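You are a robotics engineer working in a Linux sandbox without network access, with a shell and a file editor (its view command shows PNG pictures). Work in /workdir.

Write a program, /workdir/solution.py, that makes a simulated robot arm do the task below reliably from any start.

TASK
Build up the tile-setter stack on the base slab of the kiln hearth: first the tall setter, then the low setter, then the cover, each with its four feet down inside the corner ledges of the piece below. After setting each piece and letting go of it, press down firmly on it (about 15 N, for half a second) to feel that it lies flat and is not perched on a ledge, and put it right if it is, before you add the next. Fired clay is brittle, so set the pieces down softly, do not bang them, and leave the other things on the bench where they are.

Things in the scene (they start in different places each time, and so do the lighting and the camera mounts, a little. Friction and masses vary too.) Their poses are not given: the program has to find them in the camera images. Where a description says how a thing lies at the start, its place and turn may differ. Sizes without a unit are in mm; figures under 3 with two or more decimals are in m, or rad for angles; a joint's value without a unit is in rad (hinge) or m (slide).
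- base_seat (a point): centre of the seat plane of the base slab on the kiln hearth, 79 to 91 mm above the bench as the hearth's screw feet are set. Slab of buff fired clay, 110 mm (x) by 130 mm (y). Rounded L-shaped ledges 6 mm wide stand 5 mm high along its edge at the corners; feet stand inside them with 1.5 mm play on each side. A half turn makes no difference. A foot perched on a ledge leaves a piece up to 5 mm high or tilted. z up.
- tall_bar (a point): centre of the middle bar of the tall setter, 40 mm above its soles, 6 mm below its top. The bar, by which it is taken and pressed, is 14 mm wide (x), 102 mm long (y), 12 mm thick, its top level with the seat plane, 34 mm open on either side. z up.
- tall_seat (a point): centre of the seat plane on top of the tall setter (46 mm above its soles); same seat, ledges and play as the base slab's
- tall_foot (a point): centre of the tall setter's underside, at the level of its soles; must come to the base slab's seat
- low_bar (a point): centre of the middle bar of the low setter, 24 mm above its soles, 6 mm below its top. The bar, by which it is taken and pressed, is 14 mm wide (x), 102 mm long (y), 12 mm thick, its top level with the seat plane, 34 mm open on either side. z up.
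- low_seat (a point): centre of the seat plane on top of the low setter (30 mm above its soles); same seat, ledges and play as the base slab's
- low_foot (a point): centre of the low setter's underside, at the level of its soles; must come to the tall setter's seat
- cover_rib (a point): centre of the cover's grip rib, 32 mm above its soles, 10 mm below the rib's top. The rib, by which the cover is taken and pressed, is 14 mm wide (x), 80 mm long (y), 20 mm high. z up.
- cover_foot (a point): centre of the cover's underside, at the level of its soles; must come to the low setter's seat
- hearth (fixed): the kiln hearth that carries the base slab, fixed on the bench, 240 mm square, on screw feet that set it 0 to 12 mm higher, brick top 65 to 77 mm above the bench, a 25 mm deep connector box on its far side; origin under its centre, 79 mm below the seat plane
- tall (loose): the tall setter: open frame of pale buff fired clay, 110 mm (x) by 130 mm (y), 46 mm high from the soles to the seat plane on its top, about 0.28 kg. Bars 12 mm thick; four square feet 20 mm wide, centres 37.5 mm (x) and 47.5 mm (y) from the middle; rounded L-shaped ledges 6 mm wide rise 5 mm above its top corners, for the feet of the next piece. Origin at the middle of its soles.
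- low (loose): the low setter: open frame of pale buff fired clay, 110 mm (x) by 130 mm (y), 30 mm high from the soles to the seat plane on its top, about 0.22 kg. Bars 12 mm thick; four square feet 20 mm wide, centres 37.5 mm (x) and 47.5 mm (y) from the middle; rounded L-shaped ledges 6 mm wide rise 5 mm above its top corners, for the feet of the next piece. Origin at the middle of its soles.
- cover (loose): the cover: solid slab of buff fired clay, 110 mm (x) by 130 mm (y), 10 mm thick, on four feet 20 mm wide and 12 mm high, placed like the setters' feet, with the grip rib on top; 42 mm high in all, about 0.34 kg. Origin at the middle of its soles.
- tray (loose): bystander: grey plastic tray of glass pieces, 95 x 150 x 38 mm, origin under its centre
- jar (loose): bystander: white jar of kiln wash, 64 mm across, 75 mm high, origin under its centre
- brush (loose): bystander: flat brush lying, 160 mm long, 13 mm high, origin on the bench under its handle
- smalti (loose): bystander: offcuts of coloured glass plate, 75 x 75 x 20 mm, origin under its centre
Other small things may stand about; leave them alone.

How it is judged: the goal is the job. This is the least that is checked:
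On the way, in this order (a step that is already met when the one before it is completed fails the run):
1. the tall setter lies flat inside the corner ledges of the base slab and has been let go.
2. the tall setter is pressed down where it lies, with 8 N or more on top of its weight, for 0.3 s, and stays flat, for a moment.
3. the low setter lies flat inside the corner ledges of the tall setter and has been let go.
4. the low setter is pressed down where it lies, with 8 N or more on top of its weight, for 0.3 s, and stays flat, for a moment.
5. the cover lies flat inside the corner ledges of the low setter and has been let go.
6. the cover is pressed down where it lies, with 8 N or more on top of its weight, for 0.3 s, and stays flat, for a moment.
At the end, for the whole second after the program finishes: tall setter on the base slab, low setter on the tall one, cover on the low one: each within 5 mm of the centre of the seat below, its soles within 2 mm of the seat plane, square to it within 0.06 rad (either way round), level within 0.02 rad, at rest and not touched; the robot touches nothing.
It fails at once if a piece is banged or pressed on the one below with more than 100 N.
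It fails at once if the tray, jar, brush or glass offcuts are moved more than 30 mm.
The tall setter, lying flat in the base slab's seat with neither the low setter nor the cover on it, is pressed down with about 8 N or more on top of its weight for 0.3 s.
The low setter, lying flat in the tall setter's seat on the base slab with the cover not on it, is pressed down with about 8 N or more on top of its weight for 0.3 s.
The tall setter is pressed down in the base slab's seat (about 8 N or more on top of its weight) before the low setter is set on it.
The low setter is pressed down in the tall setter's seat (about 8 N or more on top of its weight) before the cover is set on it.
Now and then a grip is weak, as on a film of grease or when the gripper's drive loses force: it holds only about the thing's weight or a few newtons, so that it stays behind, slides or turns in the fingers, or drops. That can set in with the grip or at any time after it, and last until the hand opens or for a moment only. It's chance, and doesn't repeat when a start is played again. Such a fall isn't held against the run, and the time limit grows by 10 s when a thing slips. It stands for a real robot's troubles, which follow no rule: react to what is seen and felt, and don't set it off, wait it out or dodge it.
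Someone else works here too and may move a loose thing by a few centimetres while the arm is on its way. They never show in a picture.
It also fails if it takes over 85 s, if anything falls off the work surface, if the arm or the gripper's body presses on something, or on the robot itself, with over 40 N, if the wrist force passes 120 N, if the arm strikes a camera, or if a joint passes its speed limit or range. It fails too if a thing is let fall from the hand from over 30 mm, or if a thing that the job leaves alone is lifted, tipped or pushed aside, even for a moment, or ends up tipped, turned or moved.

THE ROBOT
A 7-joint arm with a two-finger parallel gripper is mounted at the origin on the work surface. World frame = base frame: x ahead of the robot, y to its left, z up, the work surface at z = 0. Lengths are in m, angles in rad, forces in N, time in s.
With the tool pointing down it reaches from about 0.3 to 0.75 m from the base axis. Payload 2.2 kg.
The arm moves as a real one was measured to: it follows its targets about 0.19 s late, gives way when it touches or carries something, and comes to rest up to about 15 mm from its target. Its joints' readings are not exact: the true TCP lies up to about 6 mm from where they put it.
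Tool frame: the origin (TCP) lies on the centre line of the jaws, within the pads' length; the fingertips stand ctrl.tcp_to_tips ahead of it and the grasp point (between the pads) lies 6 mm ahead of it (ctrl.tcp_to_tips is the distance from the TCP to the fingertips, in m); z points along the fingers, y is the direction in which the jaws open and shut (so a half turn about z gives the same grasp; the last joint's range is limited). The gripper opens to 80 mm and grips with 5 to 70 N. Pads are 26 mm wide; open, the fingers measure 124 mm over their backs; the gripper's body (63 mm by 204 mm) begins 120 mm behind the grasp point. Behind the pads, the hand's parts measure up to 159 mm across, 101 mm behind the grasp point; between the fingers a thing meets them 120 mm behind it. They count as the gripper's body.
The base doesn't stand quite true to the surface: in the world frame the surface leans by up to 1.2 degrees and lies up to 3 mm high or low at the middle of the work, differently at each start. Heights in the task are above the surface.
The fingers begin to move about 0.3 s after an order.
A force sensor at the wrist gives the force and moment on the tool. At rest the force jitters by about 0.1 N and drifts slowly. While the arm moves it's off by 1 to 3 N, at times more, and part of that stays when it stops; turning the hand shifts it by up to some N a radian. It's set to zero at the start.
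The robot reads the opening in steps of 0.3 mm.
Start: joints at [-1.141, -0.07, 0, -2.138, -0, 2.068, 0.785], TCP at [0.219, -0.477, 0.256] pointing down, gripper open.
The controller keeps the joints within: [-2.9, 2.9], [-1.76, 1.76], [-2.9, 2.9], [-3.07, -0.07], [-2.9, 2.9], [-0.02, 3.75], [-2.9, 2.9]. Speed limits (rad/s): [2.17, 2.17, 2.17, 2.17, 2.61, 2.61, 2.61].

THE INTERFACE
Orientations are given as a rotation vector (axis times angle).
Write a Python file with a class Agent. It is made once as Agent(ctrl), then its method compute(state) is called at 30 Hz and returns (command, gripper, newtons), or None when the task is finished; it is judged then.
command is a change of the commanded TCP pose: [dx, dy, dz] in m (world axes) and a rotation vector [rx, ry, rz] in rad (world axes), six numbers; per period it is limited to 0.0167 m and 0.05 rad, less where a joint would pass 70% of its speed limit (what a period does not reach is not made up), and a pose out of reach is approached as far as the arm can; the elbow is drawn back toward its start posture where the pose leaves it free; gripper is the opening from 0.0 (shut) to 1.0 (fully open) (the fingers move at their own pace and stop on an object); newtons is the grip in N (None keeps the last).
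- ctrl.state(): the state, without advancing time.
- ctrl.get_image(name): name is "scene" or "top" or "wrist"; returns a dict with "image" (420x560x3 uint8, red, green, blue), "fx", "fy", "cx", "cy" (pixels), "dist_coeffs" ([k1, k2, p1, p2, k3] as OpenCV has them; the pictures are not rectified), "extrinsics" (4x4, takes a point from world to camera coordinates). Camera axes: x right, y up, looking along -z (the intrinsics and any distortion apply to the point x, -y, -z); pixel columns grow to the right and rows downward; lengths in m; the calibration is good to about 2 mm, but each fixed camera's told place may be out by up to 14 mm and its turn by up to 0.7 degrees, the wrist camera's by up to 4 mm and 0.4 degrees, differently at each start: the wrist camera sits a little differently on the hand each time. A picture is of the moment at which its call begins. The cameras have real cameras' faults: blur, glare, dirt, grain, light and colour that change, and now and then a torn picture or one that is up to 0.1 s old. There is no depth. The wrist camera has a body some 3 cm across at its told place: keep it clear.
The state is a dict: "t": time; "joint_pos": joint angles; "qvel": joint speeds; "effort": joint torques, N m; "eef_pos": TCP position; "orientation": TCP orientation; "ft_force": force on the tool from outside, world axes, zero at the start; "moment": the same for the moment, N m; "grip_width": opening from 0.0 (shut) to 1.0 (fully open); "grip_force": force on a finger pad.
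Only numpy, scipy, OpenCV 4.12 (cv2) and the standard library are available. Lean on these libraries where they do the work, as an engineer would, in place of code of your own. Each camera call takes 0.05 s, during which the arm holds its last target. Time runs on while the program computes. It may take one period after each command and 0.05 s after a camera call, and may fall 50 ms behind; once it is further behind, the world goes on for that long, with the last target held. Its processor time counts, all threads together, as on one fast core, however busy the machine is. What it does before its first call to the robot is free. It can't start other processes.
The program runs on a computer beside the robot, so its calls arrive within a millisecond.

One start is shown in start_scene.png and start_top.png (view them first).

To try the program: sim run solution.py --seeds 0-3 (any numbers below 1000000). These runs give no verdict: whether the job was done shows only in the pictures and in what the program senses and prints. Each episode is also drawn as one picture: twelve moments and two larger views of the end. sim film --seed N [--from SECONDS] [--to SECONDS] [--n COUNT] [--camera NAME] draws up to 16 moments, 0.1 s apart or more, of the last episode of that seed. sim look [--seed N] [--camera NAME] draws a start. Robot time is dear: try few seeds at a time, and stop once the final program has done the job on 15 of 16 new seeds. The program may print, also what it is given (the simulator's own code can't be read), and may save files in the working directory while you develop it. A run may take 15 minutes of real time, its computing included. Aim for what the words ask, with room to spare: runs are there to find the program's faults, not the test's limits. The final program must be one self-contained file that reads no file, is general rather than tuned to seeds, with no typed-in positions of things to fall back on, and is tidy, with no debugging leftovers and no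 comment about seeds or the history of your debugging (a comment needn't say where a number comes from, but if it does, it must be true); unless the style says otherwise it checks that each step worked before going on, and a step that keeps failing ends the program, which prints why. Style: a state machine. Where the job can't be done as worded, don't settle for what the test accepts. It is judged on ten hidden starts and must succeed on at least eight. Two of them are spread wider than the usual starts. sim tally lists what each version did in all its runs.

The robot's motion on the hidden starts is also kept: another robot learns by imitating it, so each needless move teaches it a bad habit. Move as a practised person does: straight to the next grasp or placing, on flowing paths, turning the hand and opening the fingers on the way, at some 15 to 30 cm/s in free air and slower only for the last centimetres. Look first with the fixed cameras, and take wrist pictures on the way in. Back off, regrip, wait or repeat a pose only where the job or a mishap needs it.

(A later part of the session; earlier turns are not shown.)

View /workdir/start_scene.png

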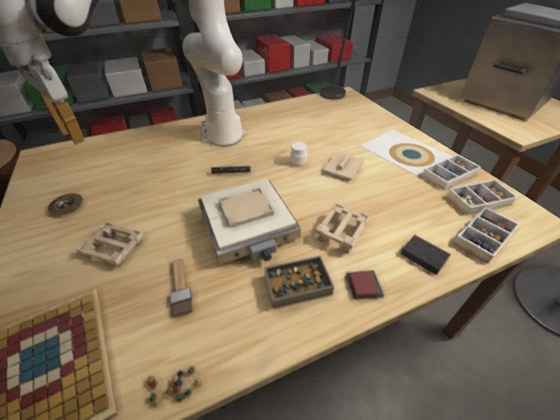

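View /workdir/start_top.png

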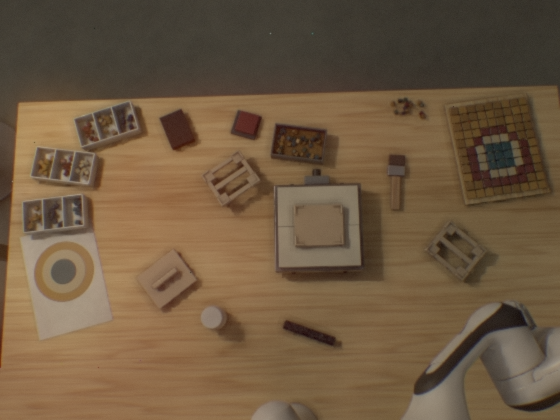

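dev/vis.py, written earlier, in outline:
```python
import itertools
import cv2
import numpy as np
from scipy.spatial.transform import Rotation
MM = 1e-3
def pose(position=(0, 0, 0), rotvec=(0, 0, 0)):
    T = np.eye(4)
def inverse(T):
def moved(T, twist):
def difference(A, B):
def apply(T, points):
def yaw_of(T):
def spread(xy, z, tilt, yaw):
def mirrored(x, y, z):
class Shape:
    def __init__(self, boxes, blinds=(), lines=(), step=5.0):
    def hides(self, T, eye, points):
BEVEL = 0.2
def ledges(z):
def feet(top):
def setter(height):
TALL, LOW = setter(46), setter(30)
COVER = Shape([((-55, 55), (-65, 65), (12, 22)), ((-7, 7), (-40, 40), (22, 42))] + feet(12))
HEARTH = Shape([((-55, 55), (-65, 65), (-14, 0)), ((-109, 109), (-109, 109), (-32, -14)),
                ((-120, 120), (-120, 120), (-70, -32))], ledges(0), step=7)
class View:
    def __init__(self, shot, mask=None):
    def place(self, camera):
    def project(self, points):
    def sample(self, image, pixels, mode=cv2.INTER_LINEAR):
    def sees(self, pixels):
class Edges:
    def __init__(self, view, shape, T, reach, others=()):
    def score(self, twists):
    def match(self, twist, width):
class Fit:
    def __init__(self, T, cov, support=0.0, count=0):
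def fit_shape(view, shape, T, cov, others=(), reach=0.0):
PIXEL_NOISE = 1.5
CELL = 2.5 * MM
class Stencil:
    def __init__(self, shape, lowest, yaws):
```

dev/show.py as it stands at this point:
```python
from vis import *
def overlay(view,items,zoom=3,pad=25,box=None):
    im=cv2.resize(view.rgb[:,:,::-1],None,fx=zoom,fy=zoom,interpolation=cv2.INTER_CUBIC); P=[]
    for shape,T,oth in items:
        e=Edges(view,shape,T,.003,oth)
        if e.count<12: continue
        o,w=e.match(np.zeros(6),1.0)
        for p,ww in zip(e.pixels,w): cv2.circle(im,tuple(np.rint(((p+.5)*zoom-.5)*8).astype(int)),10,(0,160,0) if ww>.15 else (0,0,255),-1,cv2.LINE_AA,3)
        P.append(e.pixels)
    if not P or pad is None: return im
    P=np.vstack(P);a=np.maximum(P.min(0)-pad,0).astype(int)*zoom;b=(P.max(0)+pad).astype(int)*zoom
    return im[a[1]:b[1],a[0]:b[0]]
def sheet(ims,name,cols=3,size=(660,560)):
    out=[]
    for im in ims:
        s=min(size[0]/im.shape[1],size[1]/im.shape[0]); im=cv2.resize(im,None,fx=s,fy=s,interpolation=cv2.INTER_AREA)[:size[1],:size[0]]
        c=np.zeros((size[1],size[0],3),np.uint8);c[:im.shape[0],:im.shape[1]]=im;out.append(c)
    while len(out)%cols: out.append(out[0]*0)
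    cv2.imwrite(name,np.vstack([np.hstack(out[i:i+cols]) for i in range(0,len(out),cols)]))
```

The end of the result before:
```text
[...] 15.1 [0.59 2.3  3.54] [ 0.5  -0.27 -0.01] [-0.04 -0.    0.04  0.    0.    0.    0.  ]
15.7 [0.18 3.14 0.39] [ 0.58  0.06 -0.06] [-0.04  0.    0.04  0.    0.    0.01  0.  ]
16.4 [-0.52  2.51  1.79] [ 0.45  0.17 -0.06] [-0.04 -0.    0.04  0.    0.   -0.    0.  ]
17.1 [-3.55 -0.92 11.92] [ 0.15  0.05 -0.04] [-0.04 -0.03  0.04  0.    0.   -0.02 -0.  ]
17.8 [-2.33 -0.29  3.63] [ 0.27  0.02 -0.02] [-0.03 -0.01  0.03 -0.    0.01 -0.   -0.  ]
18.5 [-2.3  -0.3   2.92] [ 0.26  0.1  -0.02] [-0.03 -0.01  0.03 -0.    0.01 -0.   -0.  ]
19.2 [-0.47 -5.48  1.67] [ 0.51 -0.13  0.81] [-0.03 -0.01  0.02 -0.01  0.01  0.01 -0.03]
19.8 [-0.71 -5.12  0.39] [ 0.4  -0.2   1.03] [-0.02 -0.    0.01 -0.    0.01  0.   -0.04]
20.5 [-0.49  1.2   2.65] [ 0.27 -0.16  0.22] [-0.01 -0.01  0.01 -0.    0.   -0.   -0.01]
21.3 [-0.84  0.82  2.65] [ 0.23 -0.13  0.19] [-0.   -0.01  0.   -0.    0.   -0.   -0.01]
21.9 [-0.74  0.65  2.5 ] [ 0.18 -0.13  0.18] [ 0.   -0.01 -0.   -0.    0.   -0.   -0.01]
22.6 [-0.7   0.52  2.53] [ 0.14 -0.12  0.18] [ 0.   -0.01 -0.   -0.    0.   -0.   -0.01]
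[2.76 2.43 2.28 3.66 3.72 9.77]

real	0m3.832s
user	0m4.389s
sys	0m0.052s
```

```bash
cd /workdir/dev; cat > servo.py <<'E'
from vis import *
PERIOD = 1 / 30
DOWN = np.diag([1.0, -1.0, -1.0])
LINKS = [(0, 0.333, 0), (0, 0, -1), (0, 0.316, 1), (0.0825, 0, 1), (-0.0825, 0.384, -1), (0, 0, 1), (0.088, 0, 1)]
FLANGE = 0.107
JOINT_STIFFNESS = np.array([40, 30, 50, 25, 35, 25, 10.0])
JOINT_DAMPING = np.array([4, 6, 5, 5, 3, 2, 1.0])
FLANGE_STIFFNESS = np.repeat([400.0, 15.0], 3)
FLANGE_DAMPING = np.repeat([37.0, 2.0], 3)
JOINT_FRICTION = np.array([0.85, 1.15, 0.5, 1.15, 1.15, 0.6, 0.38])
P=dict(ff=.8,e0=.15,v0=.02,ki=2.,lp=.5,dead=.1,kp=0,mv=0,m=1)

def jacobians(joints, tcp):
    T, origins, axes = np.eye(4), [], []
    for (a, d, quarter), angle in zip(LINKS, joints):
        T = T @ pose((a, 0, 0), (quarter * np.pi / 2, 0, 0)) @ pose((0, 0, d), (0, 0, angle))
        origins.append(T[:3, 3])
        axes.append(T[:3, 2])
    origins, axes = np.array(origins), np.array(axes)
    return [np.hstack([np.cross(axes, point - origins), axes]).T for point in (tcp, apply(T, np.array([0, 0, FLANGE])))]

def hand_pose(x):
    T = pose(x[:3], (x[3], x[4], 0))
    T[:3, :3] = T[:3, :3] @ pose(rotvec=(0, 0, x[5]))[:3, :3] @ DOWN
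    return T

class Path:
    def __init__(self, start):
        self.start, self.goal, self.strokes, self.end = start.copy(), start.copy(), [], 0
    def add(self, t, goal, duration):
        self.strokes.append((t, duration, goal - self.goal)); self.goal = goal.copy(); self.end=max(self.end,t+duration)
    def at(self, t):
        x = self.start.copy()
        for t0, duration, change in self.strokes:
            u = min(max((t - t0) / duration, 0), 1)
            x += change * u ** 3 * (10 - 15 * u + 6 * u * u)
        return x

class Servo:
    def __init__(self, hand):
        self.target = hand; self.trim=np.zeros(7); self.drag=np.zeros(7); self.force=np.zeros(3)
    def command(self, path, state):
        t=state['t']; hand=pose(state['eef_pos'],state['orientation'])
        J,Jf=jacobians(state['joint_pos'],hand[:3,3]); Ji=np.linalg.pinv(J)
        K=np.diag(JOINT_STIFFNESS)+Jf.T*FLANGE_STIFFNESS@Jf; D=np.diag(JOINT_DAMPING)+Jf.T*FLANGE_DAMPING@Jf
        now=hand_pose(path.at(t))
        h=.05;a,b=Ji@difference(hand_pose(path.at(t+h)),now)/h,Ji@difference(now,hand_pose(path.at(t-h)))/h
        v=(a+b)/2
        self.error=difference(hand_pose(path.at(t-P['dead'])),hand)
        e=Ji@self.error
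        band=JOINT_FRICTION/np.diag(K)
        drag=P['ff']*JOINT_FRICTION*np.tanh(v/P['v0']+e/(P['e0']*band)+P['mv']*state['qvel']/P['v0'])
        self.drag+=P['lp']*(drag-self.drag)
        self.trim+=P['ki']*PERIOD*K@np.clip(e,-band,band)/(1+(np.linalg.norm(v)/.3)**2)
        torque=D@v+self.drag+self.trim+J[:3].T@self.force+P['kp']*K@e+P['m']*np.array([1.2,1.6,1.1,1.,.15,.15,.1])*(a-b)/h
        step=difference(moved(now,J@np.linalg.solve(K,torque)),self.target)
        step*=min(1,.016/(np.linalg.norm(step[:3])+1e-12),.048/(np.linalg.norm(step[3:])+1e-12))
        self.target=moved(self.target,step)
        return step
E
cat > tune.py <<'E'
import servo,arm,kin,sys
from servo import *
from multiprocessing import Pool
def trial(a):
    seed,par=a; P.update(par); rng=np.random.default_rng(seed)
    s=np.sign(rng.normal()); x0=np.array([rng.uniform(.4,.65),s*rng.uniform(.25,.4),.04,0,0,rng.uniform(0,2.5)]); g=np.array([rng.uniform(.5,.58),rng.uniform(-.07,.02),rng.uniform(.13,.2),0,0,1.57+rng.uniform(-.3,.3)])
    q=np.array([0,0,0,-2.1,0,2.1,.785]);q[0]=np.arctan2(x0[1],x0[0]);q[6]=.785+q[0]-x0[5];q[2]=rng.uniform(-.1,.1)
    for _ in range(10): q=q+np.linalg.pinv(kin.jac(q))@kin.perr(hand_pose(x0),kin.fk(q))
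    A=arm.Arm(rng.uniform(.8,1.3,7),rng.normal(size=7)*[.3,.6,.2,.4,.15,.1,.03],delay=.09,q=q);A.load=rng.uniform(.25,.32)
    p=Path(x0);S=Servo(kin.fk(q));S.force[2]=2.7
    up=np.array([0,0,1,0,0,0.]);x=x0.copy();x[2]=g[2]+.035
    p.add(.5,x,1.0);p.add(1.,g+.035*up,1.9);p.add(2.3,g+.012*up,1.0)
    out=[];cm=[];nxt=2.5;tr=0
    while A.t<4.6:
        if A.t>nxt and nxt<3.3:
            p.add(A.t,p.goal+rng.normal(size=6)*[1e-3,1e-3,1e-3,.004,.004,.004]*(2 if nxt==2.5 else .5),.4);nxt+=.35;A.run(.05)
        if A.t>3.3 and len(p.strokes)<7 and nxt>3.3: p.add(A.t,p.goal-.025*up,1.6)
        c=S.command(p,A.state());A.command(c);tr=max(tr,np.linalg.norm(S.error[:3]))
        if 3.7<A.t<4.3: out.append(S.error);cm.append(c)
    o=np.array(out)
    return np.hypot(o[:,0],o[:,1]).max()*1e3,abs(o[:,2]).max()*1e3,np.degrees(np.hypot(o[:,3],o[:,4]).max()),np.degrees(abs(o[:,5]).max()),np.abs(np.array(cm)[:,:2]).mean()*1e3,tr*1e3
if __name__=='__main__':
    np.set_printoptions(precision=2,suppress=True,linewidth=200)
    base=dict(P)
    with Pool(4) as pool:
        for ch in eval(sys.argv[1]):
            r=np.array(pool.map(trial,[(s,{**base,**ch}) for s in range(16)]));print(ch,r.mean(0),r.max(0),flush=True)
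E
export OMP_NUM_THREADS=1 OPENBLAS_NUM_THREADS=1; time python3 tune.py "[{},{'ff':0},{'ff':0,'ki':4,'kp':.5},{'e0':.3},{'e0':.07},{'ff':.6},{'ff':1},{'ki':1},{'ki':4},{'mv':.5},{'v0':.05},{'v0':.01},{'lp':1},{'kp':.5},{'m':0}]"
```

```text
{} [ 2.63  1.9   0.2   0.29  0.47 11.01] [ 4.14  3.18  0.29  0.51  0.58 14.83]
{'ff': 0} [ 2.93  4.17  0.35  0.17  0.05 12.46] [ 5.95  7.43  0.7   0.57  0.1  17.21]
{'ff': 0, 'ki': 4, 'kp': 0.5} [ 1.91  2.49  0.21  0.14  0.12 10.42] [ 3.15  3.8   0.35  0.41  0.25 16.52]
{'e0': 0.3} [ 2.33  1.86  0.22  0.25  0.3  11.62] [ 3.87  3.22  0.34  0.4   0.36 17.14]
{'e0': 0.07} [ 2.86  2.2   0.2   0.32  0.57 10.75] [ 3.96  3.1   0.29  0.51  0.67 15.39]
{'ff': 0.6} [ 2.32  2.52  0.23  0.23  0.3  11.23] [ 3.44  3.92  0.32  0.4   0.4  15.2 ]
{'ff': 1} [ 3.36  1.88  0.2   0.37  0.63 10.87] [ 4.8   3.23  0.35  0.54  0.81 14.52]
{'ki': 1} [ 2.31  2.41  0.19  0.25  0.4  10.56] [ 4.37  4.41  0.35  0.36  0.56 14.84]
{'ki': 4} [ 3.5   1.93  0.23  0.36  0.6  11.76] [ 4.33  3.76  0.36  0.69  0.74 14.77]
{'mv': 0.5} [ 2.52  1.94  0.2   0.23  0.37 11.82] [ 3.94  3.15  0.3   0.39  0.47 14.86]
{'v0': 0.05} [ 2.69  2.24  0.22  0.29  0.53 10.64] [ 4.11  3.15  0.31  0.47  0.62 15.09]
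{'v0': 0.01} [ 2.76  1.77  0.19  0.28  0.37 11.61] [ 3.94  3.18  0.28  0.44  0.45 17.19]
{'lp': 1} [ 2.35  1.81  0.19  0.28  0.49 10.43] [ 3.86  3.27  0.27  0.48  0.72 14.65]
{'kp': 0.5} [3.64 1.96 0.17 0.43 0.67 9.24] [ 5.64  2.8   0.31  0.7   0.92 14.94]
{'m': 0} [ 2.55  2.49  0.18  0.28  0.42 17.25] [ 4.09  3.61  0.38  0.43  0.58 19.82]

real	1m26.266s
user	5m11.349s
sys	0m0.261s
```

```bash
cd /workdir/dev; which gcc cc g++ clang; python3 -c "import matplotlib" ; cat > batch.py <<'E'
"""Batched joint-space stand-in (fixed Jacobian per trial) for tuning the friction servo."""
import numpy as np, kin, arm
from servo import hand_pose
def mv(A,x): return np.einsum('nij,nj->ni',A,x)
def mj(u): u=np.clip(u,0,1); return u**3*(10-15*u+6*u*u)
def setup(N,seed=0):
    rng=np.random.default_rng(seed);S={}
    L=[]
    for i in range(N):
        g=np.array([rng.uniform(.48,.6),rng.uniform(-.08,.03),rng.uniform(.13,.2),0,0,1.57+rng.uniform(-.3,.3)])
        q=np.array([0,0,0,-2.1,0,2.1,-.785])
        for _ in range(8): q=q+np.linalg.pinv(kin.jac(q))@kin.perr(hand_pose(g),kin.fk(q))
        J=kin.jac(q);Jf=kin.jac(q,.107);n=np.linalg.svd(J)[2][-1];n*=np.sign(n[2])
        L.append((J,np.linalg.pinv(J),np.diag(arm.KQ)+Jf.T*arm.KX@Jf,np.diag(arm.DQ)+Jf.T*arm.DX@Jf,arm.mass(q,.3),n))
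    for k,v in zip('J Ji K D M n'.split(),zip(*L)): S[k]=np.array(v)
    S['F']=F0*rng.uniform(.8,1.25,(N,7));S['bias']=rng.normal(size=(N,7))*[.3,.6,.2,.4,.15,.1,.03]
    S['lat']=np.c_[rng.uniform(-.1,.1,N),np.sign(rng.normal(size=N))*rng.uniform(.25,.4,N),np.zeros((N,3)),rng.uniform(-1.2,1.2,N)]
    S['cor']=rng.normal(size=(3,N,6))*[1e-3,1e-3,1e-3,.004,.004,.004]*np.array([2,.7,.3])[:,None,None]
    S['null']=rng.uniform(-.06,.06,N);S['ms']=rng.uniform(.85,1.2,N);S['Ki']=np.linalg.inv(S['K']);S['noise']=rng.normal(size=(400,N,7))*.002
    return S
F0=np.array([.85,1.15,.5,1.15,1.15,.6,.38]);up=np.array([0,0,1,0,0,0.])
def ref(S,t):
    x=S['lat']*mj((t-.3)/1.9)-up*(.027*mj((t-1.7)/1.0))-up*.02*mj((t-2.7)/1.5)
    for c,t0 in zip(S['cor'],(1.7,2.1,2.5)): x=x+c*mj((t-t0)/.4)
    return x
def run(S,ctl,nd=11,T=3.8):
    N=len(S['J']);q=np.zeros((N,7));v=q.copy();f=q.copy();dt=1/120;hist=[q.copy()]*nd;A=np.linalg.inv(S['M']*S['ms'][:,None,None]+dt*.5*S['D'])*dt;E=[];U=[];mem={}
    for k in range(int(T*30)):
        t=k/30;x=mv(S['J'],q);u=ctl(S,mem,t,x,v+S['noise'][k]);E.append(ref(S,t-.1)-x);U.append(u-ref(S,t))
        qd=mv(S['Ji'],u)+S['n']*(S['null']*t)[:,None]
        for _ in range(4):
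            hist.append(qd);d=hist.pop(0)
            v=v+mv(A,mv(S['K'],d-q)-mv(S['D'],v)+S['bias']+f)
            for _ in range(3):
                for j in range(7):
                    g=np.clip(f[:,j]-v[:,j]/A[:,j,j],-S['F'][:,j],S['F'][:,j]);v+=A[:,:,j]*(g-f[:,j])[:,None];f[:,j]=g
            q=q+v*dt
    return np.array(E),np.array(U)
def make(P):
    def ctl(S,m,t,x,qv):
        Ji=S['Ji'];r=ref(S,t);h=.05;a=mv(Ji,ref(S,t+h)-r)/h;b=mv(Ji,r-ref(S,t-h))/h;v=(a+b)/2
        vd=mv(Ji,ref(S,t-.1+h)-ref(S,t-.1-h))/2/h
        qt=mv(Ji,mv(S['J'],qv));e=mv(Ji,ref(S,t-.1)-x);de=vd-qt
        band=F0/np.einsum('nii->ni',S['K'])
        drag=P['ff']*F0*np.tanh(v/P['v0']+(e+P['td']*de)/(P['e0']*band)+P['mv']*(qv-qt)/P['v0'])
        m['d']=m.get('d',0)+P['lp']*(drag-m.get('d',0))
        m['i']=m.get('i',0)+P['ki']/30*mv(S['K'],np.clip(e,-band*P['cl'],band*P['cl']))/(1+(np.linalg.norm(v,axis=1,keepdims=True)/P['vi'])**2)
        tau=mv(S['D'],v)+m['d']+m['i']+mv(S['K'],P['kp']*e+P['kd']*de)+mv(S['M'],a-b)/h
        return r+mv(S['J'],mv(S['Ki'],tau))
    return ctl
def stats(E,U):
    o=E[96:];xy=np.hypot(o[...,0],o[...,1]).max(0)*1e3
    return np.array([xy.mean(),np.quantile(xy,.95),abs(o[...,2]).max(0).mean()*1e3,np.degrees(np.hypot(o[...,3],o[...,4]).max(0).mean()),np.degrees(abs(o[...,5]).max(0).mean()),np.abs(np.diff(U[80:,:,:2],axis=0)).mean()*1e3,np.linalg.norm(E[15:,:,:3],axis=2).max(0).mean()*1e3])
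P0=dict(ff=.8,v0=.02,td=.1,e0=.2,mv=1.,lp=.7,ki=2.,cl=1.,vi=.5,kp=.1,kd=.02)
S=setup(60)
def cost(z):
    P={k:v*np.exp(zz) for (k,v),zz in zip(P0.items(),z)};P['lp']=min(P['lp'],1)
    s=np.mean([stats(*run(S,make(P),nd)) for nd in (10,13)],0);return s[0]+.4*s[1]+.1*s[2]+1.5*s[4]+.7*s[5],s,P
if __name__=='__main__':
    from multiprocessing import Pool
    np.set_printoptions(precision=2,suppress=True,linewidth=200)
    rng=np.random.default_rng(0);mu=np.zeros(len(P0));sg=np.ones(len(P0))*.6;sg[0]=.2;print(cost(mu)[:2])
    with Pool(4) as pool:
        for it in range(14):
            Z=mu+sg*rng.normal(size=(32,len(mu)));R=pool.map(cost,Z);o=np.argsort([r[0] for r in R])[:7]
            sg=.6*sg+.4*np.sqrt(((Z[o]-mu)**2).mean(0));mu=Z[o].mean(0);r=R[o[0]];print(it,'%.2f'%r[0],r[1],{k:round(float(v),3) for k,v in r[2].items()},flush=True)
E
export OMP_NUM_THREADS=1 OPENBLAS_NUM_THREADS=1; time python3 batch.py
```

```text
(np.float64(2.232649046026116), array([1.  , 1.5 , 0.74, 0.12, 0.12, 0.54, 4.3 ]))
0 2.01 [0.89 1.78 0.96 0.15 0.14 0.14 4.12] {'ff': 0.792, 'v0': 0.021, 'td': 0.041, 'e0': 0.537, 'mv': 1.734, 'lp': 1.0, 'ki': 2.058, 'cl': 1.733, 'vi': 0.625, 'kp': 0.144, 'kd': 0.018}
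1 1.50 [0.67 1.13 0.74 0.11 0.11 0.2  3.73] {'ff': 1.033, 'v0': 0.003, 'td': 0.076, 'e0': 0.321, 'mv': 0.517, 'lp': 0.329, 'ki': 2.199, 'cl': 1.707, 'vi': 0.406, 'kp': 0.226, 'kd': 0.023}
2 1.44 [0.65 1.05 0.92 0.11 0.1  0.18 3.46] {'ff': 0.89, 'v0': 0.005, 'td': 0.062, 'e0': 0.267, 'mv': 0.744, 'lp': 0.455, 'ki': 2.719, 'cl': 2.384, 'vi': 0.49, 'kp': 0.371, 'kd': 0.015}
3 1.38 [0.54 0.99 0.46 0.1  0.09 0.38 3.21] {'ff': 0.906, 'v0': 0.004, 'td': 0.124, 'e0': 0.273, 'mv': 0.707, 'lp': 1.0, 'ki': 2.67, 'cl': 2.861, 'vi': 0.594, 'kp': 0.401, 'kd': 0.037}
4 1.34 [0.53 0.94 0.31 0.08 0.09 0.39 3.4 ] {'ff': 0.842, 'v0': 0.003, 'td': 0.046, 'e0': 0.129, 'mv': 0.816, 'lp': 1.0, 'ki': 2.408, 'cl': 1.141, 'vi': 0.285, 'kp': 0.448, 'kd': 0.069}
5 1.33 [0.49 0.88 0.47 0.07 0.08 0.46 3.32] {'ff': 0.909, 'v0': 0.002, 'td': 0.048, 'e0': 0.201, 'mv': 1.065, 'lp': 1.0, 'ki': 3.456, 'cl': 5.939, 'vi': 0.372, 'kp': 0.362, 'kd': 0.047}
6 1.25 [0.47 0.79 0.35 0.08 0.08 0.46 3.27] {'ff': 1.011, 'v0': 0.003, 'td': 0.037, 'e0': 0.272, 'mv': 1.228, 'lp': 1.0, 'ki': 3.764, 'cl': 1.315, 'vi': 0.248, 'kp': 0.426, 'kd': 0.077}
7 1.30 [0.51 0.91 0.51 0.09 0.08 0.35 3.51] {'ff': 0.936, 'v0': 0.003, 'td': 0.027, 'e0': 0.282, 'mv': 1.063, 'lp': 1.0, 'ki': 3.121, 'cl': 3.089, 'vi': 0.373, 'kp': 0.293, 'kd': 0.033}
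8 1.17 [0.48 0.7  0.44 0.09 0.09 0.32 3.25] {'ff': 0.889, 'v0': 0.004, 'td': 0.039, 'e0': 0.434, 'mv': 0.972, 'lp': 1.0, 'ki': 3.152, 'cl': 1.853, 'vi': 0.277, 'kp': 0.492, 'kd': 0.056}
9 1.23 [0.47 0.81 0.4  0.07 0.08 0.4  3.61] {'ff': 0.929, 'v0': 0.002, 'td': 0.033, 'e0': 0.282, 'mv': 1.175, 'lp': 1.0, 'ki': 2.831, 'cl': 5.456, 'vi': 0.206, 'kp': 0.386, 'kd': 0.036}
10 1.22 [0.48 0.79 0.34 0.09 0.08 0.38 3.2 ] {'ff': 0.953, 'v0': 0.003, 'td': 0.027, 'e0': 0.418, 'mv': 1.067, 'lp': 1.0, 'ki': 2.521, 'cl': 1.256, 'vi': 0.322, 'kp': 0.536, 'kd': 0.052}
11 1.21 [0.47 0.77 0.3  0.08 0.08 0.4  3.31] {'ff': 0.954, 'v0': 0.003, 'td': 0.028, 'e0': 0.284, 'mv': 0.824, 'lp': 1.0, 'ki': 2.731, 'cl': 5.266, 'vi': 0.359, 'kp': 0.36, 'kd': 0.065}
12 1.18 [0.46 0.73 0.37 0.08 0.08 0.38 3.01] {'ff': 0.915, 'v0': 0.003, 'td': 0.024, 'e0': 0.321, 'mv': 1.016, 'lp': 1.0, 'ki': 3.229, 'cl': 2.874, 'vi': 0.343, 'kp': 0.586, 'kd': 0.066}
13 1.19 [0.46 0.74 0.36 0.08 0.09 0.38 3.14] {'ff': 0.856, 'v0': 0.002, 'td': 0.025, 'e0': 0.286, 'mv': 1.123, 'lp': 1.0, 'ki': 2.766, 'cl': 1.441, 'vi': 0.392, 'kp': 0.549, 'kd': 0.059}
which: no gcc in (/usr/local/sbin:/usr/local/bin:/usr/sbin:/usr/bin:/sbin:/bin)
which: no cc in (/usr/local/sbin:/usr/local/bin:/usr/sbin:/usr/bin:/sbin:/bin)
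which: no g++ in (/usr/local/sbin:/usr/local/bin:/usr/sbin:/usr/bin:/sbin:/bin)
which: no clang in (/usr/local/sbin:/usr/local/bin:/usr/sbin:/usr/bin:/sbin:/bin)
Traceback (most recent call last):
  File "<string>", line 1, in <module>
    import matplotlib
ModuleNotFoundError: No module named 'matplotlib'

real	1m17.234s
user	4m30.574s
sys	0m1.301s
```

```bash
cd /workdir/dev; cat > i.py <<'E'
from show import *
import pickle,glob
fs=sorted(glob.glob('data/p0_*'),key=lambda f:int(f.split('_')[2][:-4]))
I=[]
for f in fs[:6]:
    d=pickle.load(open(f,'rb')); I.append(cv2.resize(d['im'][2][1]['image'][210:350,60:420,::-1],None,fx=2.5,fy=2.5,interpolation=cv2.INTER_CUBIC))
cv2.imwrite('o.png',np.vstack([np.hstack(I[i:i+2]) for i in (0,2,4)]))
np.set_printoptions(precision=1,suppress=True)
d=pickle.load(open(fs[0],'rb'));st=d['st'];v=View(d['im'][2][1]);C=inverse(pose(st['eef_pos'],st['orientation']))@v.camera
def back(u,w,ax,val):
    r=C[:3,:3]@np.r_[cv2.undistortPoints(np.array([[[u,w]]],float),v.K,v.dist).ravel(),1];return (C[:3,3]+r*(val-C[ax,3])/r[ax])*1e3
for p in [(171,236),(174,275),(110,380),(60,345),(82,420)]: print(p,back(*p,1,-.04))
for p in [(314,236),(312,275),(335,420),(345,350),(358,420)]: print(p,back(*p,1,.04))
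for p in [(171,236),(100,263),(0,308),(314,236),(380,272),(425,305),(455,312),(520,385),(560,420)]: print(p,back(*p,0,.012))
E
python3 i.py
```

View /workdir/dev/o.png

```text
(171, 236) [  7.5 -40.   28.8]
(174, 275) [-17. -40.  28.]
(110, 380) [-22.3 -40.  -52.9]
(60, 345) [  8.7 -40.  -74.6]
(82, 420) [-21.8 -40.  -71.1]
(314, 236) [19.7 40.  -7.5]
(312, 275) [-2.7 40.  -2.3]
(335, 420) [-11.1  40.  -81.4]
(345, 350) [ 18.3  40.  -89.4]
(358, 420) [  13.7   40.  -105.1]
(171, 236) [ 12.  -35.4  15.3]
(100, 263) [ 12.  -55.1 -22.1]
(0, 308) [ 12.  -68.8 -59.8]
(314, 236) [12.  42.3 15.4]
(380, 272) [ 12.   65.2 -31.1]
(425, 305) [ 12.   73.  -57.7]
(455, 312) [ 12.   81.  -62.3]
(520, 385) [ 12.   80.4 -94. ]
(560, 420) [  12.    82.  -103.5]
```

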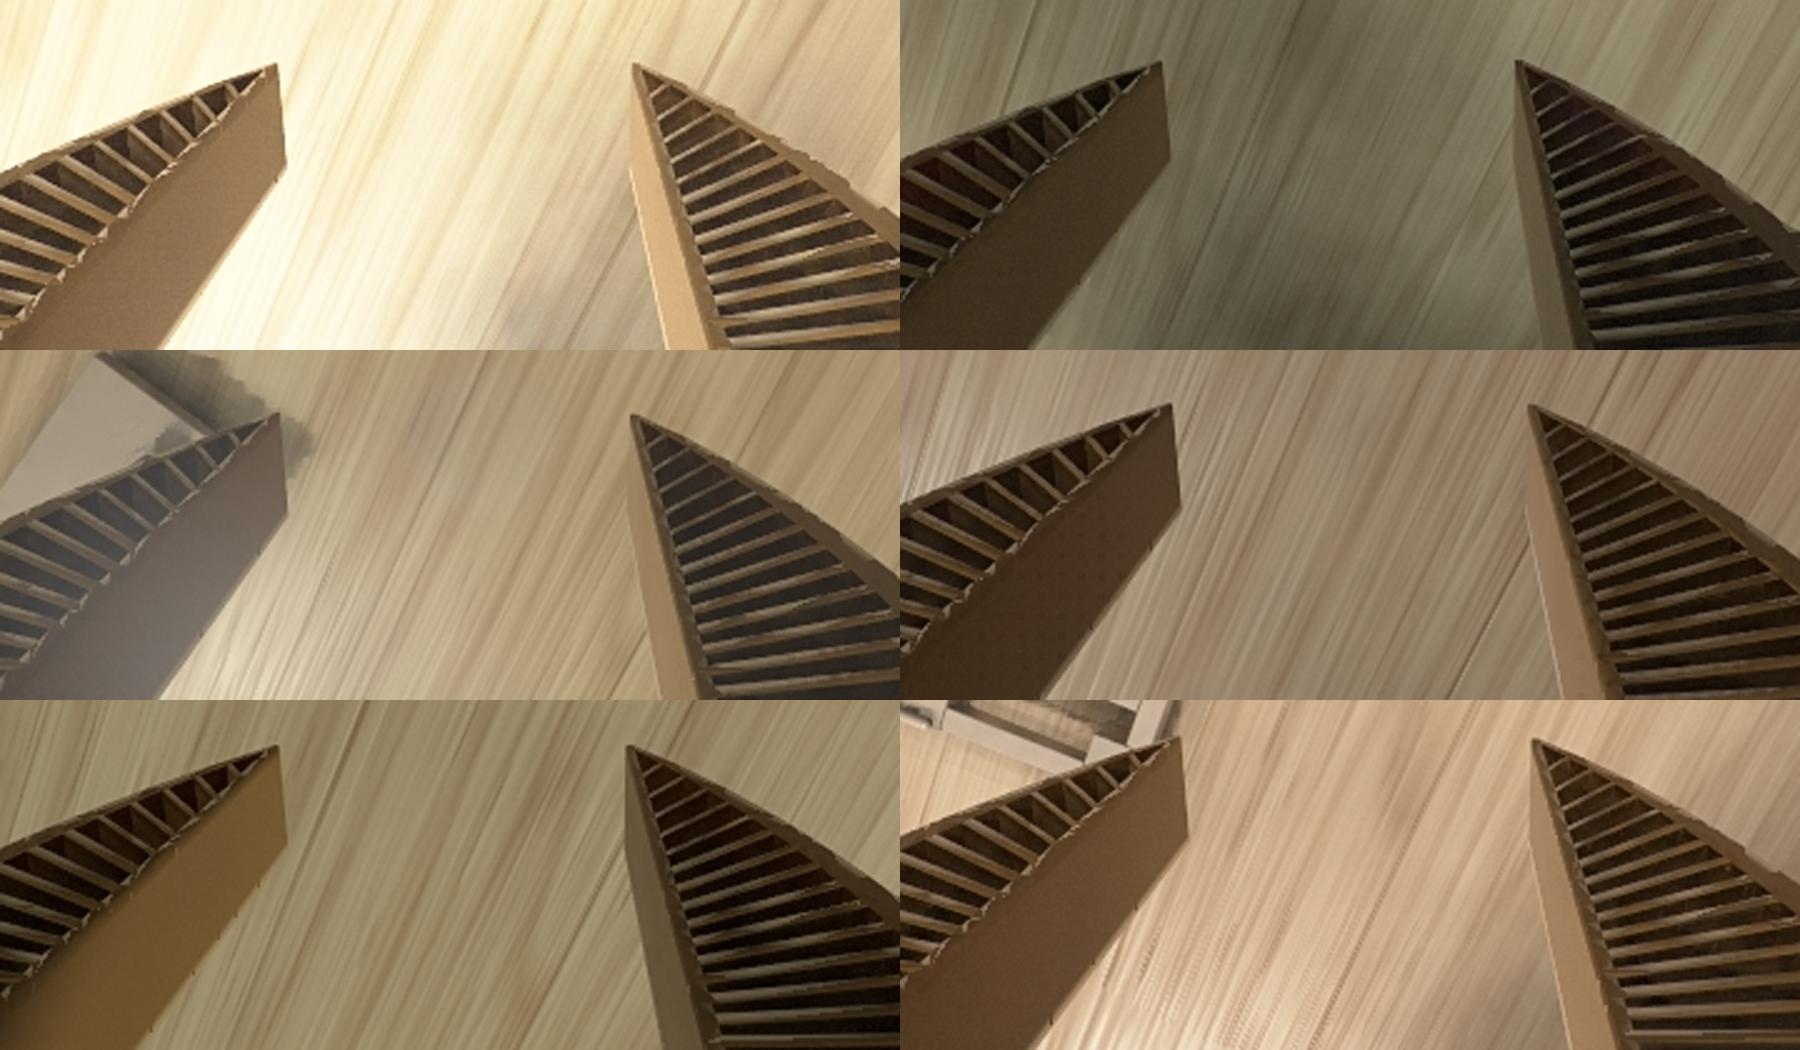

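```bash
cd /workdir/dev; cat > j.py <<'E'
from show import *
import pickle,glob
from scipy.optimize import least_squares
np.set_printoptions(precision=2,suppress=True,linewidth=200)
fs=sorted(glob.glob('data/p0_*'),key=lambda f:int(f.split('_')[2][:-4]))
class Wire:
    def __init__(s,segs,n=10):
        segs=np.array(segs,float)*MM;u=((np.arange(n)+.5)/n)[:,None]
        s.points=np.vstack([a+(b-a)*u for a,b in segs]);s.along=np.vstack([np.tile((b-a)/np.linalg.norm(b-a),(n,1)) for a,b in segs])
    def hides(s,T,e,p): return np.zeros(len(p),bool)
def wire(p):
    xf,xr,dy,t0,xo,yo,xi=p;S=[]
    for s in (1,-1):
        S+=[[(xf,s*(40+dy),25),(xr,s*(40+dy),25)],[(xf,s*(40+dy+t0),25),(xo,s*yo,-20)],[(xr,s*(40+dy),25),(xi,s*(40+dy),-50)]]
    return Wire(S)
V=[]
for f in fs:
    d=pickle.load(open(f,'rb'));st=d['st'];v=View(d['im'][2][1]);v.place(inverse(pose(st['eef_pos'],st['orientation']))@v.camera);V.append(v)
p=np.array([10,-14,0,1,11,59,-17.]);
for it in range(6):
    w=wire(p);F=[]
    for v in V:
        f=fit_shape(v,w,np.eye(4),spread(3,3,.3,.3),reach=.006);F.append(f)
    obs=[]
    for v,f in zip(V,F):
        e=Edges(v,w,f.T,.004);o,wt=e.match(np.zeros(6),3. if it<3 else 1.5);obs.append((e.keep,e.pixels+e.normal*o[:,None],e.normal,np.sqrt(wt)))
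    def res(x):
        W=wire(x[:7]);r=[]
        for i,(v,(k,px,n,wt)) in enumerate(zip(V,obs)):
            tw=x[7+6*i:13+6*i];r+=[((v.project(apply(pose(tw[:3]*MM,tw[3:]*.01),W.points[k]))-px)*n).sum(1)*wt/.5,tw/[2,2,2,.3,.3,.3]]
        return np.concatenate(r+[[(x[0]+x[1])/1.5]])
    x=least_squares(res,np.r_[p,np.zeros(6*len(V))],loss='soft_l1',max_nfev=15).x;p=x[:7];print(p,np.mean([f.support for f in F]),x[7:].reshape(-1,6).mean(0))
for f in F: print(f.T[:3,3]*1e3,f.support,np.sqrt(np.diag(f.cov))[:3]*1e3)
sheet([overlay(v,[(w,f.T,())]) for v,f in zip(V[:6],F)],'o.png',2,(900,480))
E
python3 j.py
```

View /workdir/dev/o.png

```text
[ 11.45 -13.09   0.32   1.6   13.32  58.08 -14.29] 0.6920512815179298 [-0.39  0.7  -0.02 -0.03  0.02  0.03]
[ 11.63 -13.55   0.37   1.1   13.62  57.11 -13.97] 0.7378992227107836 [-0.38  0.67 -0.   -0.03  0.01  0.07]
[ 11.76 -13.51   0.37   0.89  13.54  57.24 -13.87] 0.7516404474880611 [-0.39  0.68  0.01  0.02  0.    0.09]
[ 11.77 -13.55   0.38   0.82  13.24  57.68 -13.79] 0.754856178561931 [-0.39  0.67  0.03 -0.    0.    0.08]
[ 11.83 -13.53   0.37   0.72  12.9   58.09 -13.66] 0.7542088635747257 [-0.39  0.66  0.03 -0.03  0.    0.04]
[ 11.8  -13.62   0.37   0.67  12.54  58.5  -13.67] 0.7614513898939714 [-0.32  0.65  0.04 -0.03  0.    0.04]
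[-1.98  1.71 -0.51] 0.765082128470774 [0.29 0.22 0.99]
[-1.04 -2.   -0.4 ] 0.7678424198447226 [0.29 0.2  0.9 ]
[-2.74  1.55  0.94] 0.7048011606009263 [0.3  0.23 1.06]
[ 0.21  0.5  -0.36] 0.6880339875593778 [0.3  0.26 1.09]
[0.84 0.82 3.45] 0.8231429163253658 [0.27 0.19 0.93]
[3.1  1.94 1.96] 0.761654949222559 [0.27 0.2  0.94]
[ 0.34  1.83 -2.37] 0.8107486810997956 [0.27 0.18 0.87]
[-0.06 -0.2  -0.34] 0.7725731456840809 [0.28 0.2  0.91]
[-0.86 -0.63  0.01] 0.7504480400498106 [0.29 0.19 0.94]
[ 0.28  2.58 -0.56] 0.7430738242090371 [0.29 0.2  0.91]
[-1.66 -1.77  1.63] 0.734885755792076 [0.3  0.22 0.97]
[-2.91  2.01  2.1 ] 0.7816590557623014 [0.3  0.19 0.99]
[ 1.25  0.33 -1.83] 0.8385085723702667 [0.26 0.19 0.87]
[ 0.04  2.99 -1.07] 0.7969960295995008 [0.27 0.21 0.95]
[-1.63  1.75 -0.6 ] 0.7279272711571323 [0.31 0.27 1.14]
[ 0.33 -3.03 -1.97] 0.715844300555815 [0.31 0.25 1.01]
```

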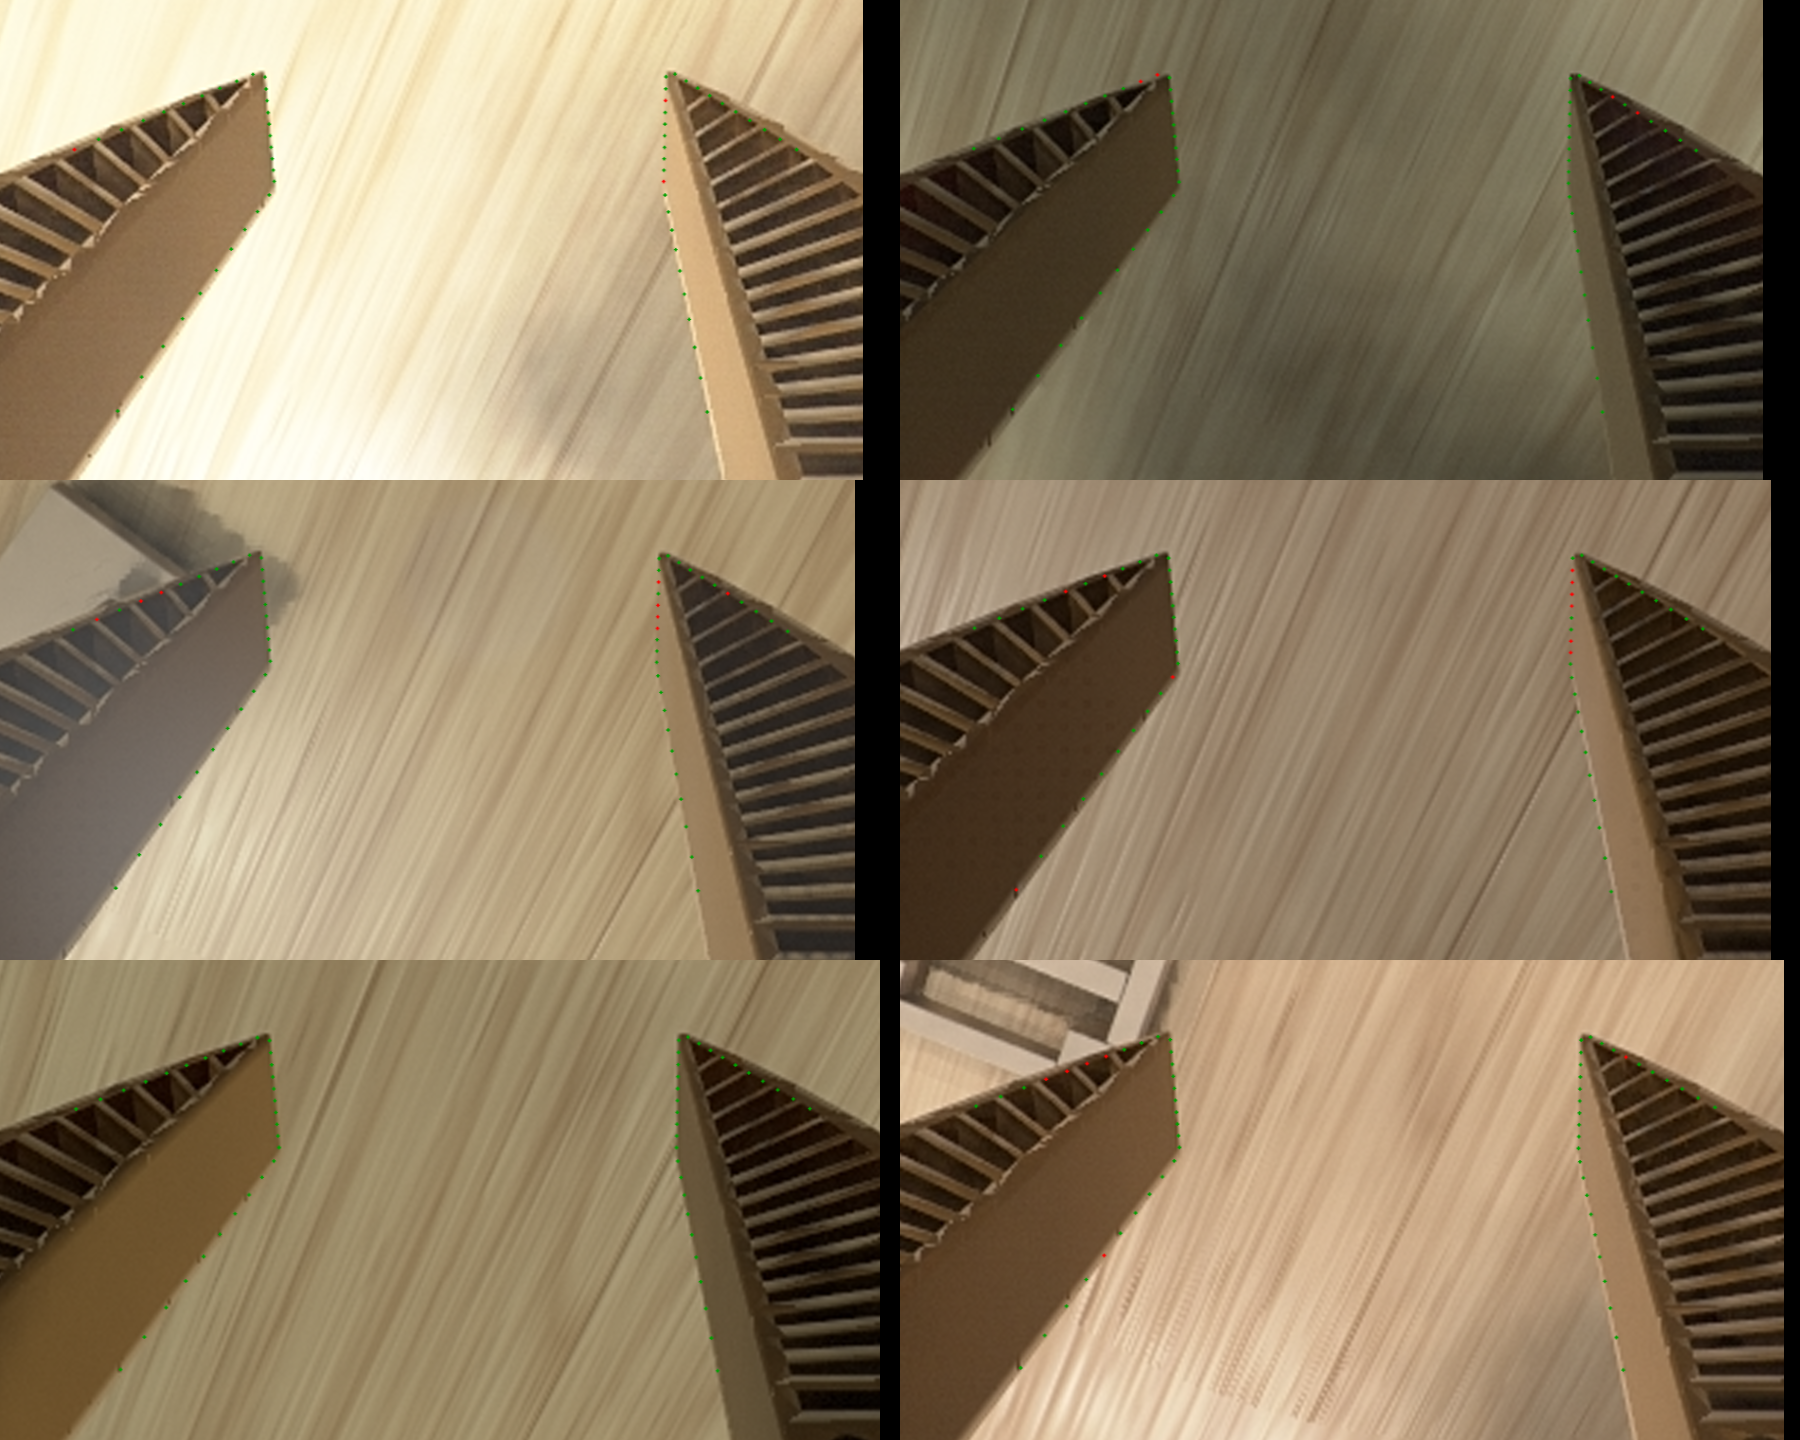

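```bash
cd /workdir/dev; sed -i 's/p=np.array(\[10,-14,0,1,11,59,-17.\])/p=np.array([12.3,-13.2,.3,1.8,12.5,60.5,-13.4])/; s/(x\[0\]+x\[1\])\/1.5/(x[0]+x[1])\/.3/; s/3. if it<3 else 1.5/1.5/' j.py; python3 j.py
```

View /workdir/dev/o.png

```text
[ 12.76 -12.78   0.31   1.07  12.56  60.59 -13.12] 0.7325328362544519 [-1.15  0.69 -0.28 -0.05  0.    0.03]
[ 12.84 -12.69   0.3    0.84  12.83  59.99 -12.96] 0.7358517180037916 [-1.17  0.7  -0.32 -0.05  0.01  0.04]
[ 12.74 -12.86   0.32   0.43  12.92  59.11 -13.08] 0.7479899168473854 [-0.96  0.67 -0.21 -0.06  0.02  0.05]
[ 12.68 -12.9    0.32   0.31  12.78  59.26 -13.09] 0.7629996113980042 [-0.89  0.69 -0.2  -0.02 -0.01  0.02]
[ 12.74 -12.8    0.32   0.39  13.05  59.   -12.92] 0.7614142829461561 [-1.    0.69 -0.2  -0.02  0.    0.06]
[ 12.72 -12.71   0.31   0.56  13.02  59.19 -12.85] 0.7627526328668832 [-1.07  0.69 -0.23 -0.02 -0.    0.04]
[-2.6   1.74 -0.73] 0.757447432277498 [0.29 0.22 0.99]
[-1.71 -1.97 -0.67] 0.7660499845678151 [0.29 0.2  0.9 ]
[-3.36  1.57  0.74] 0.7043590642216638 [0.3  0.23 1.06]
[-0.48  0.55 -0.62] 0.7077228947002051 [0.29 0.25 1.09]
[0.23 0.85 3.27] 0.8346230649245309 [0.27 0.18 0.92]
[2.51 1.95 1.72] 0.7721915979022427 [0.27 0.2  0.94]
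[-0.32  1.86 -2.6 ] 0.7909426880406426 [0.28 0.18 0.87]
[-0.77 -0.16 -0.56] 0.7625449488076028 [0.29 0.2  0.91]
[-1.52 -0.61 -0.26] 0.7459968245112897 [0.29 0.19 0.94]
[ 0.73  2.53 -0.54] 0.7140446386204865 [0.3  0.2  0.91]
[-2.74 -1.61  1.48] 0.7959073929101468 [0.28 0.22 0.97]
[-3.59  2.05  1.89] 0.7747051438463711 [0.3  0.19 0.99]
[ 0.62  0.36 -2.06] 0.836056743367395 [0.26 0.19 0.87]
[-0.59  3.01 -1.29] 0.7971325002337352 [0.27 0.21 0.95]
[-2.23  1.79 -0.83] 0.7197151095507296 [0.31 0.27 1.16]
[-0.28 -2.98 -2.19] 0.7246020973877776 [0.3  0.25 1.01]
```

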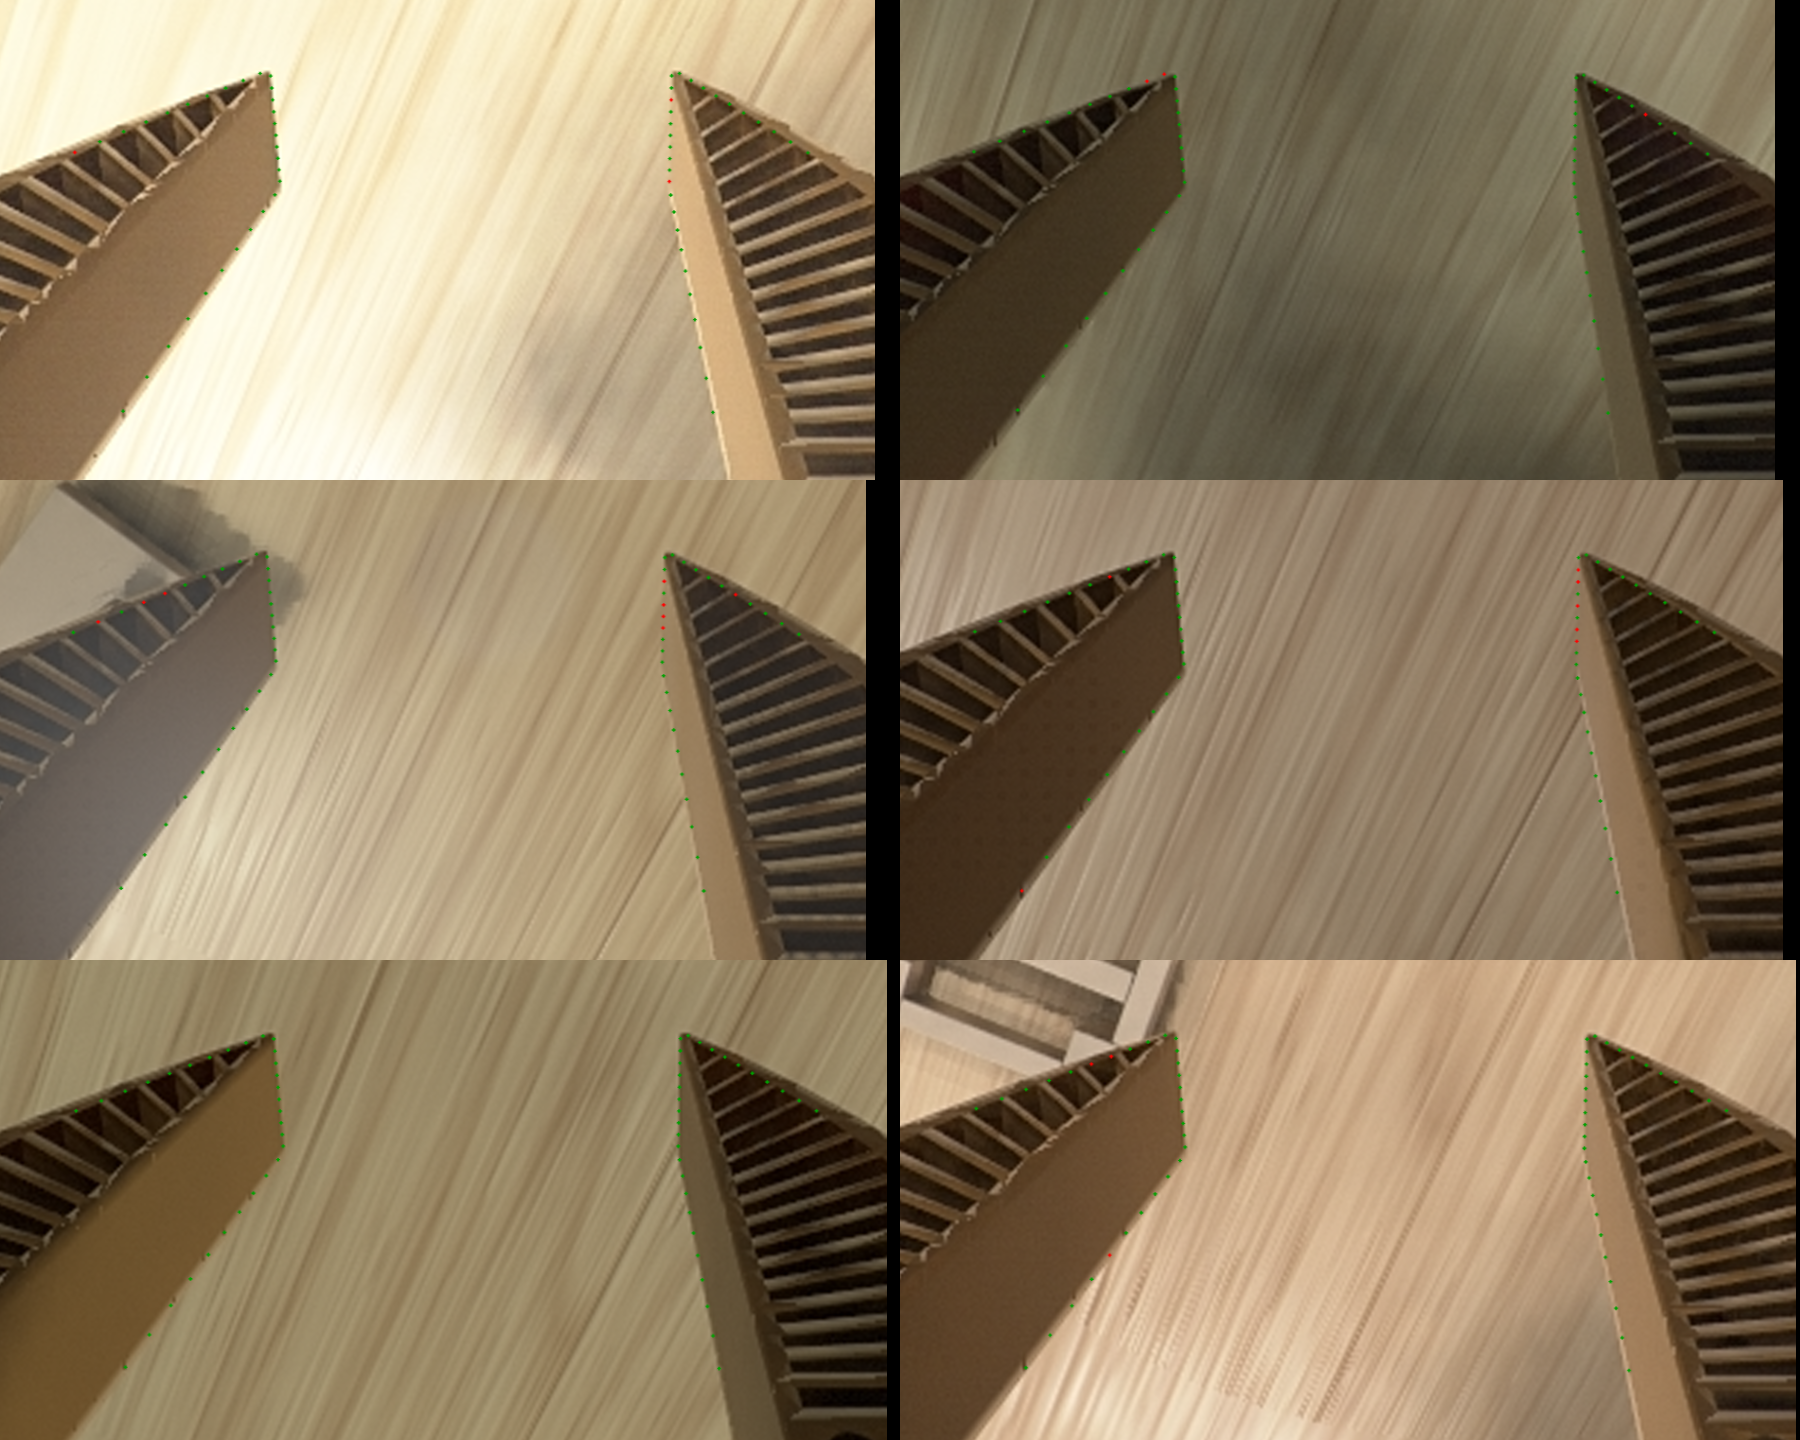

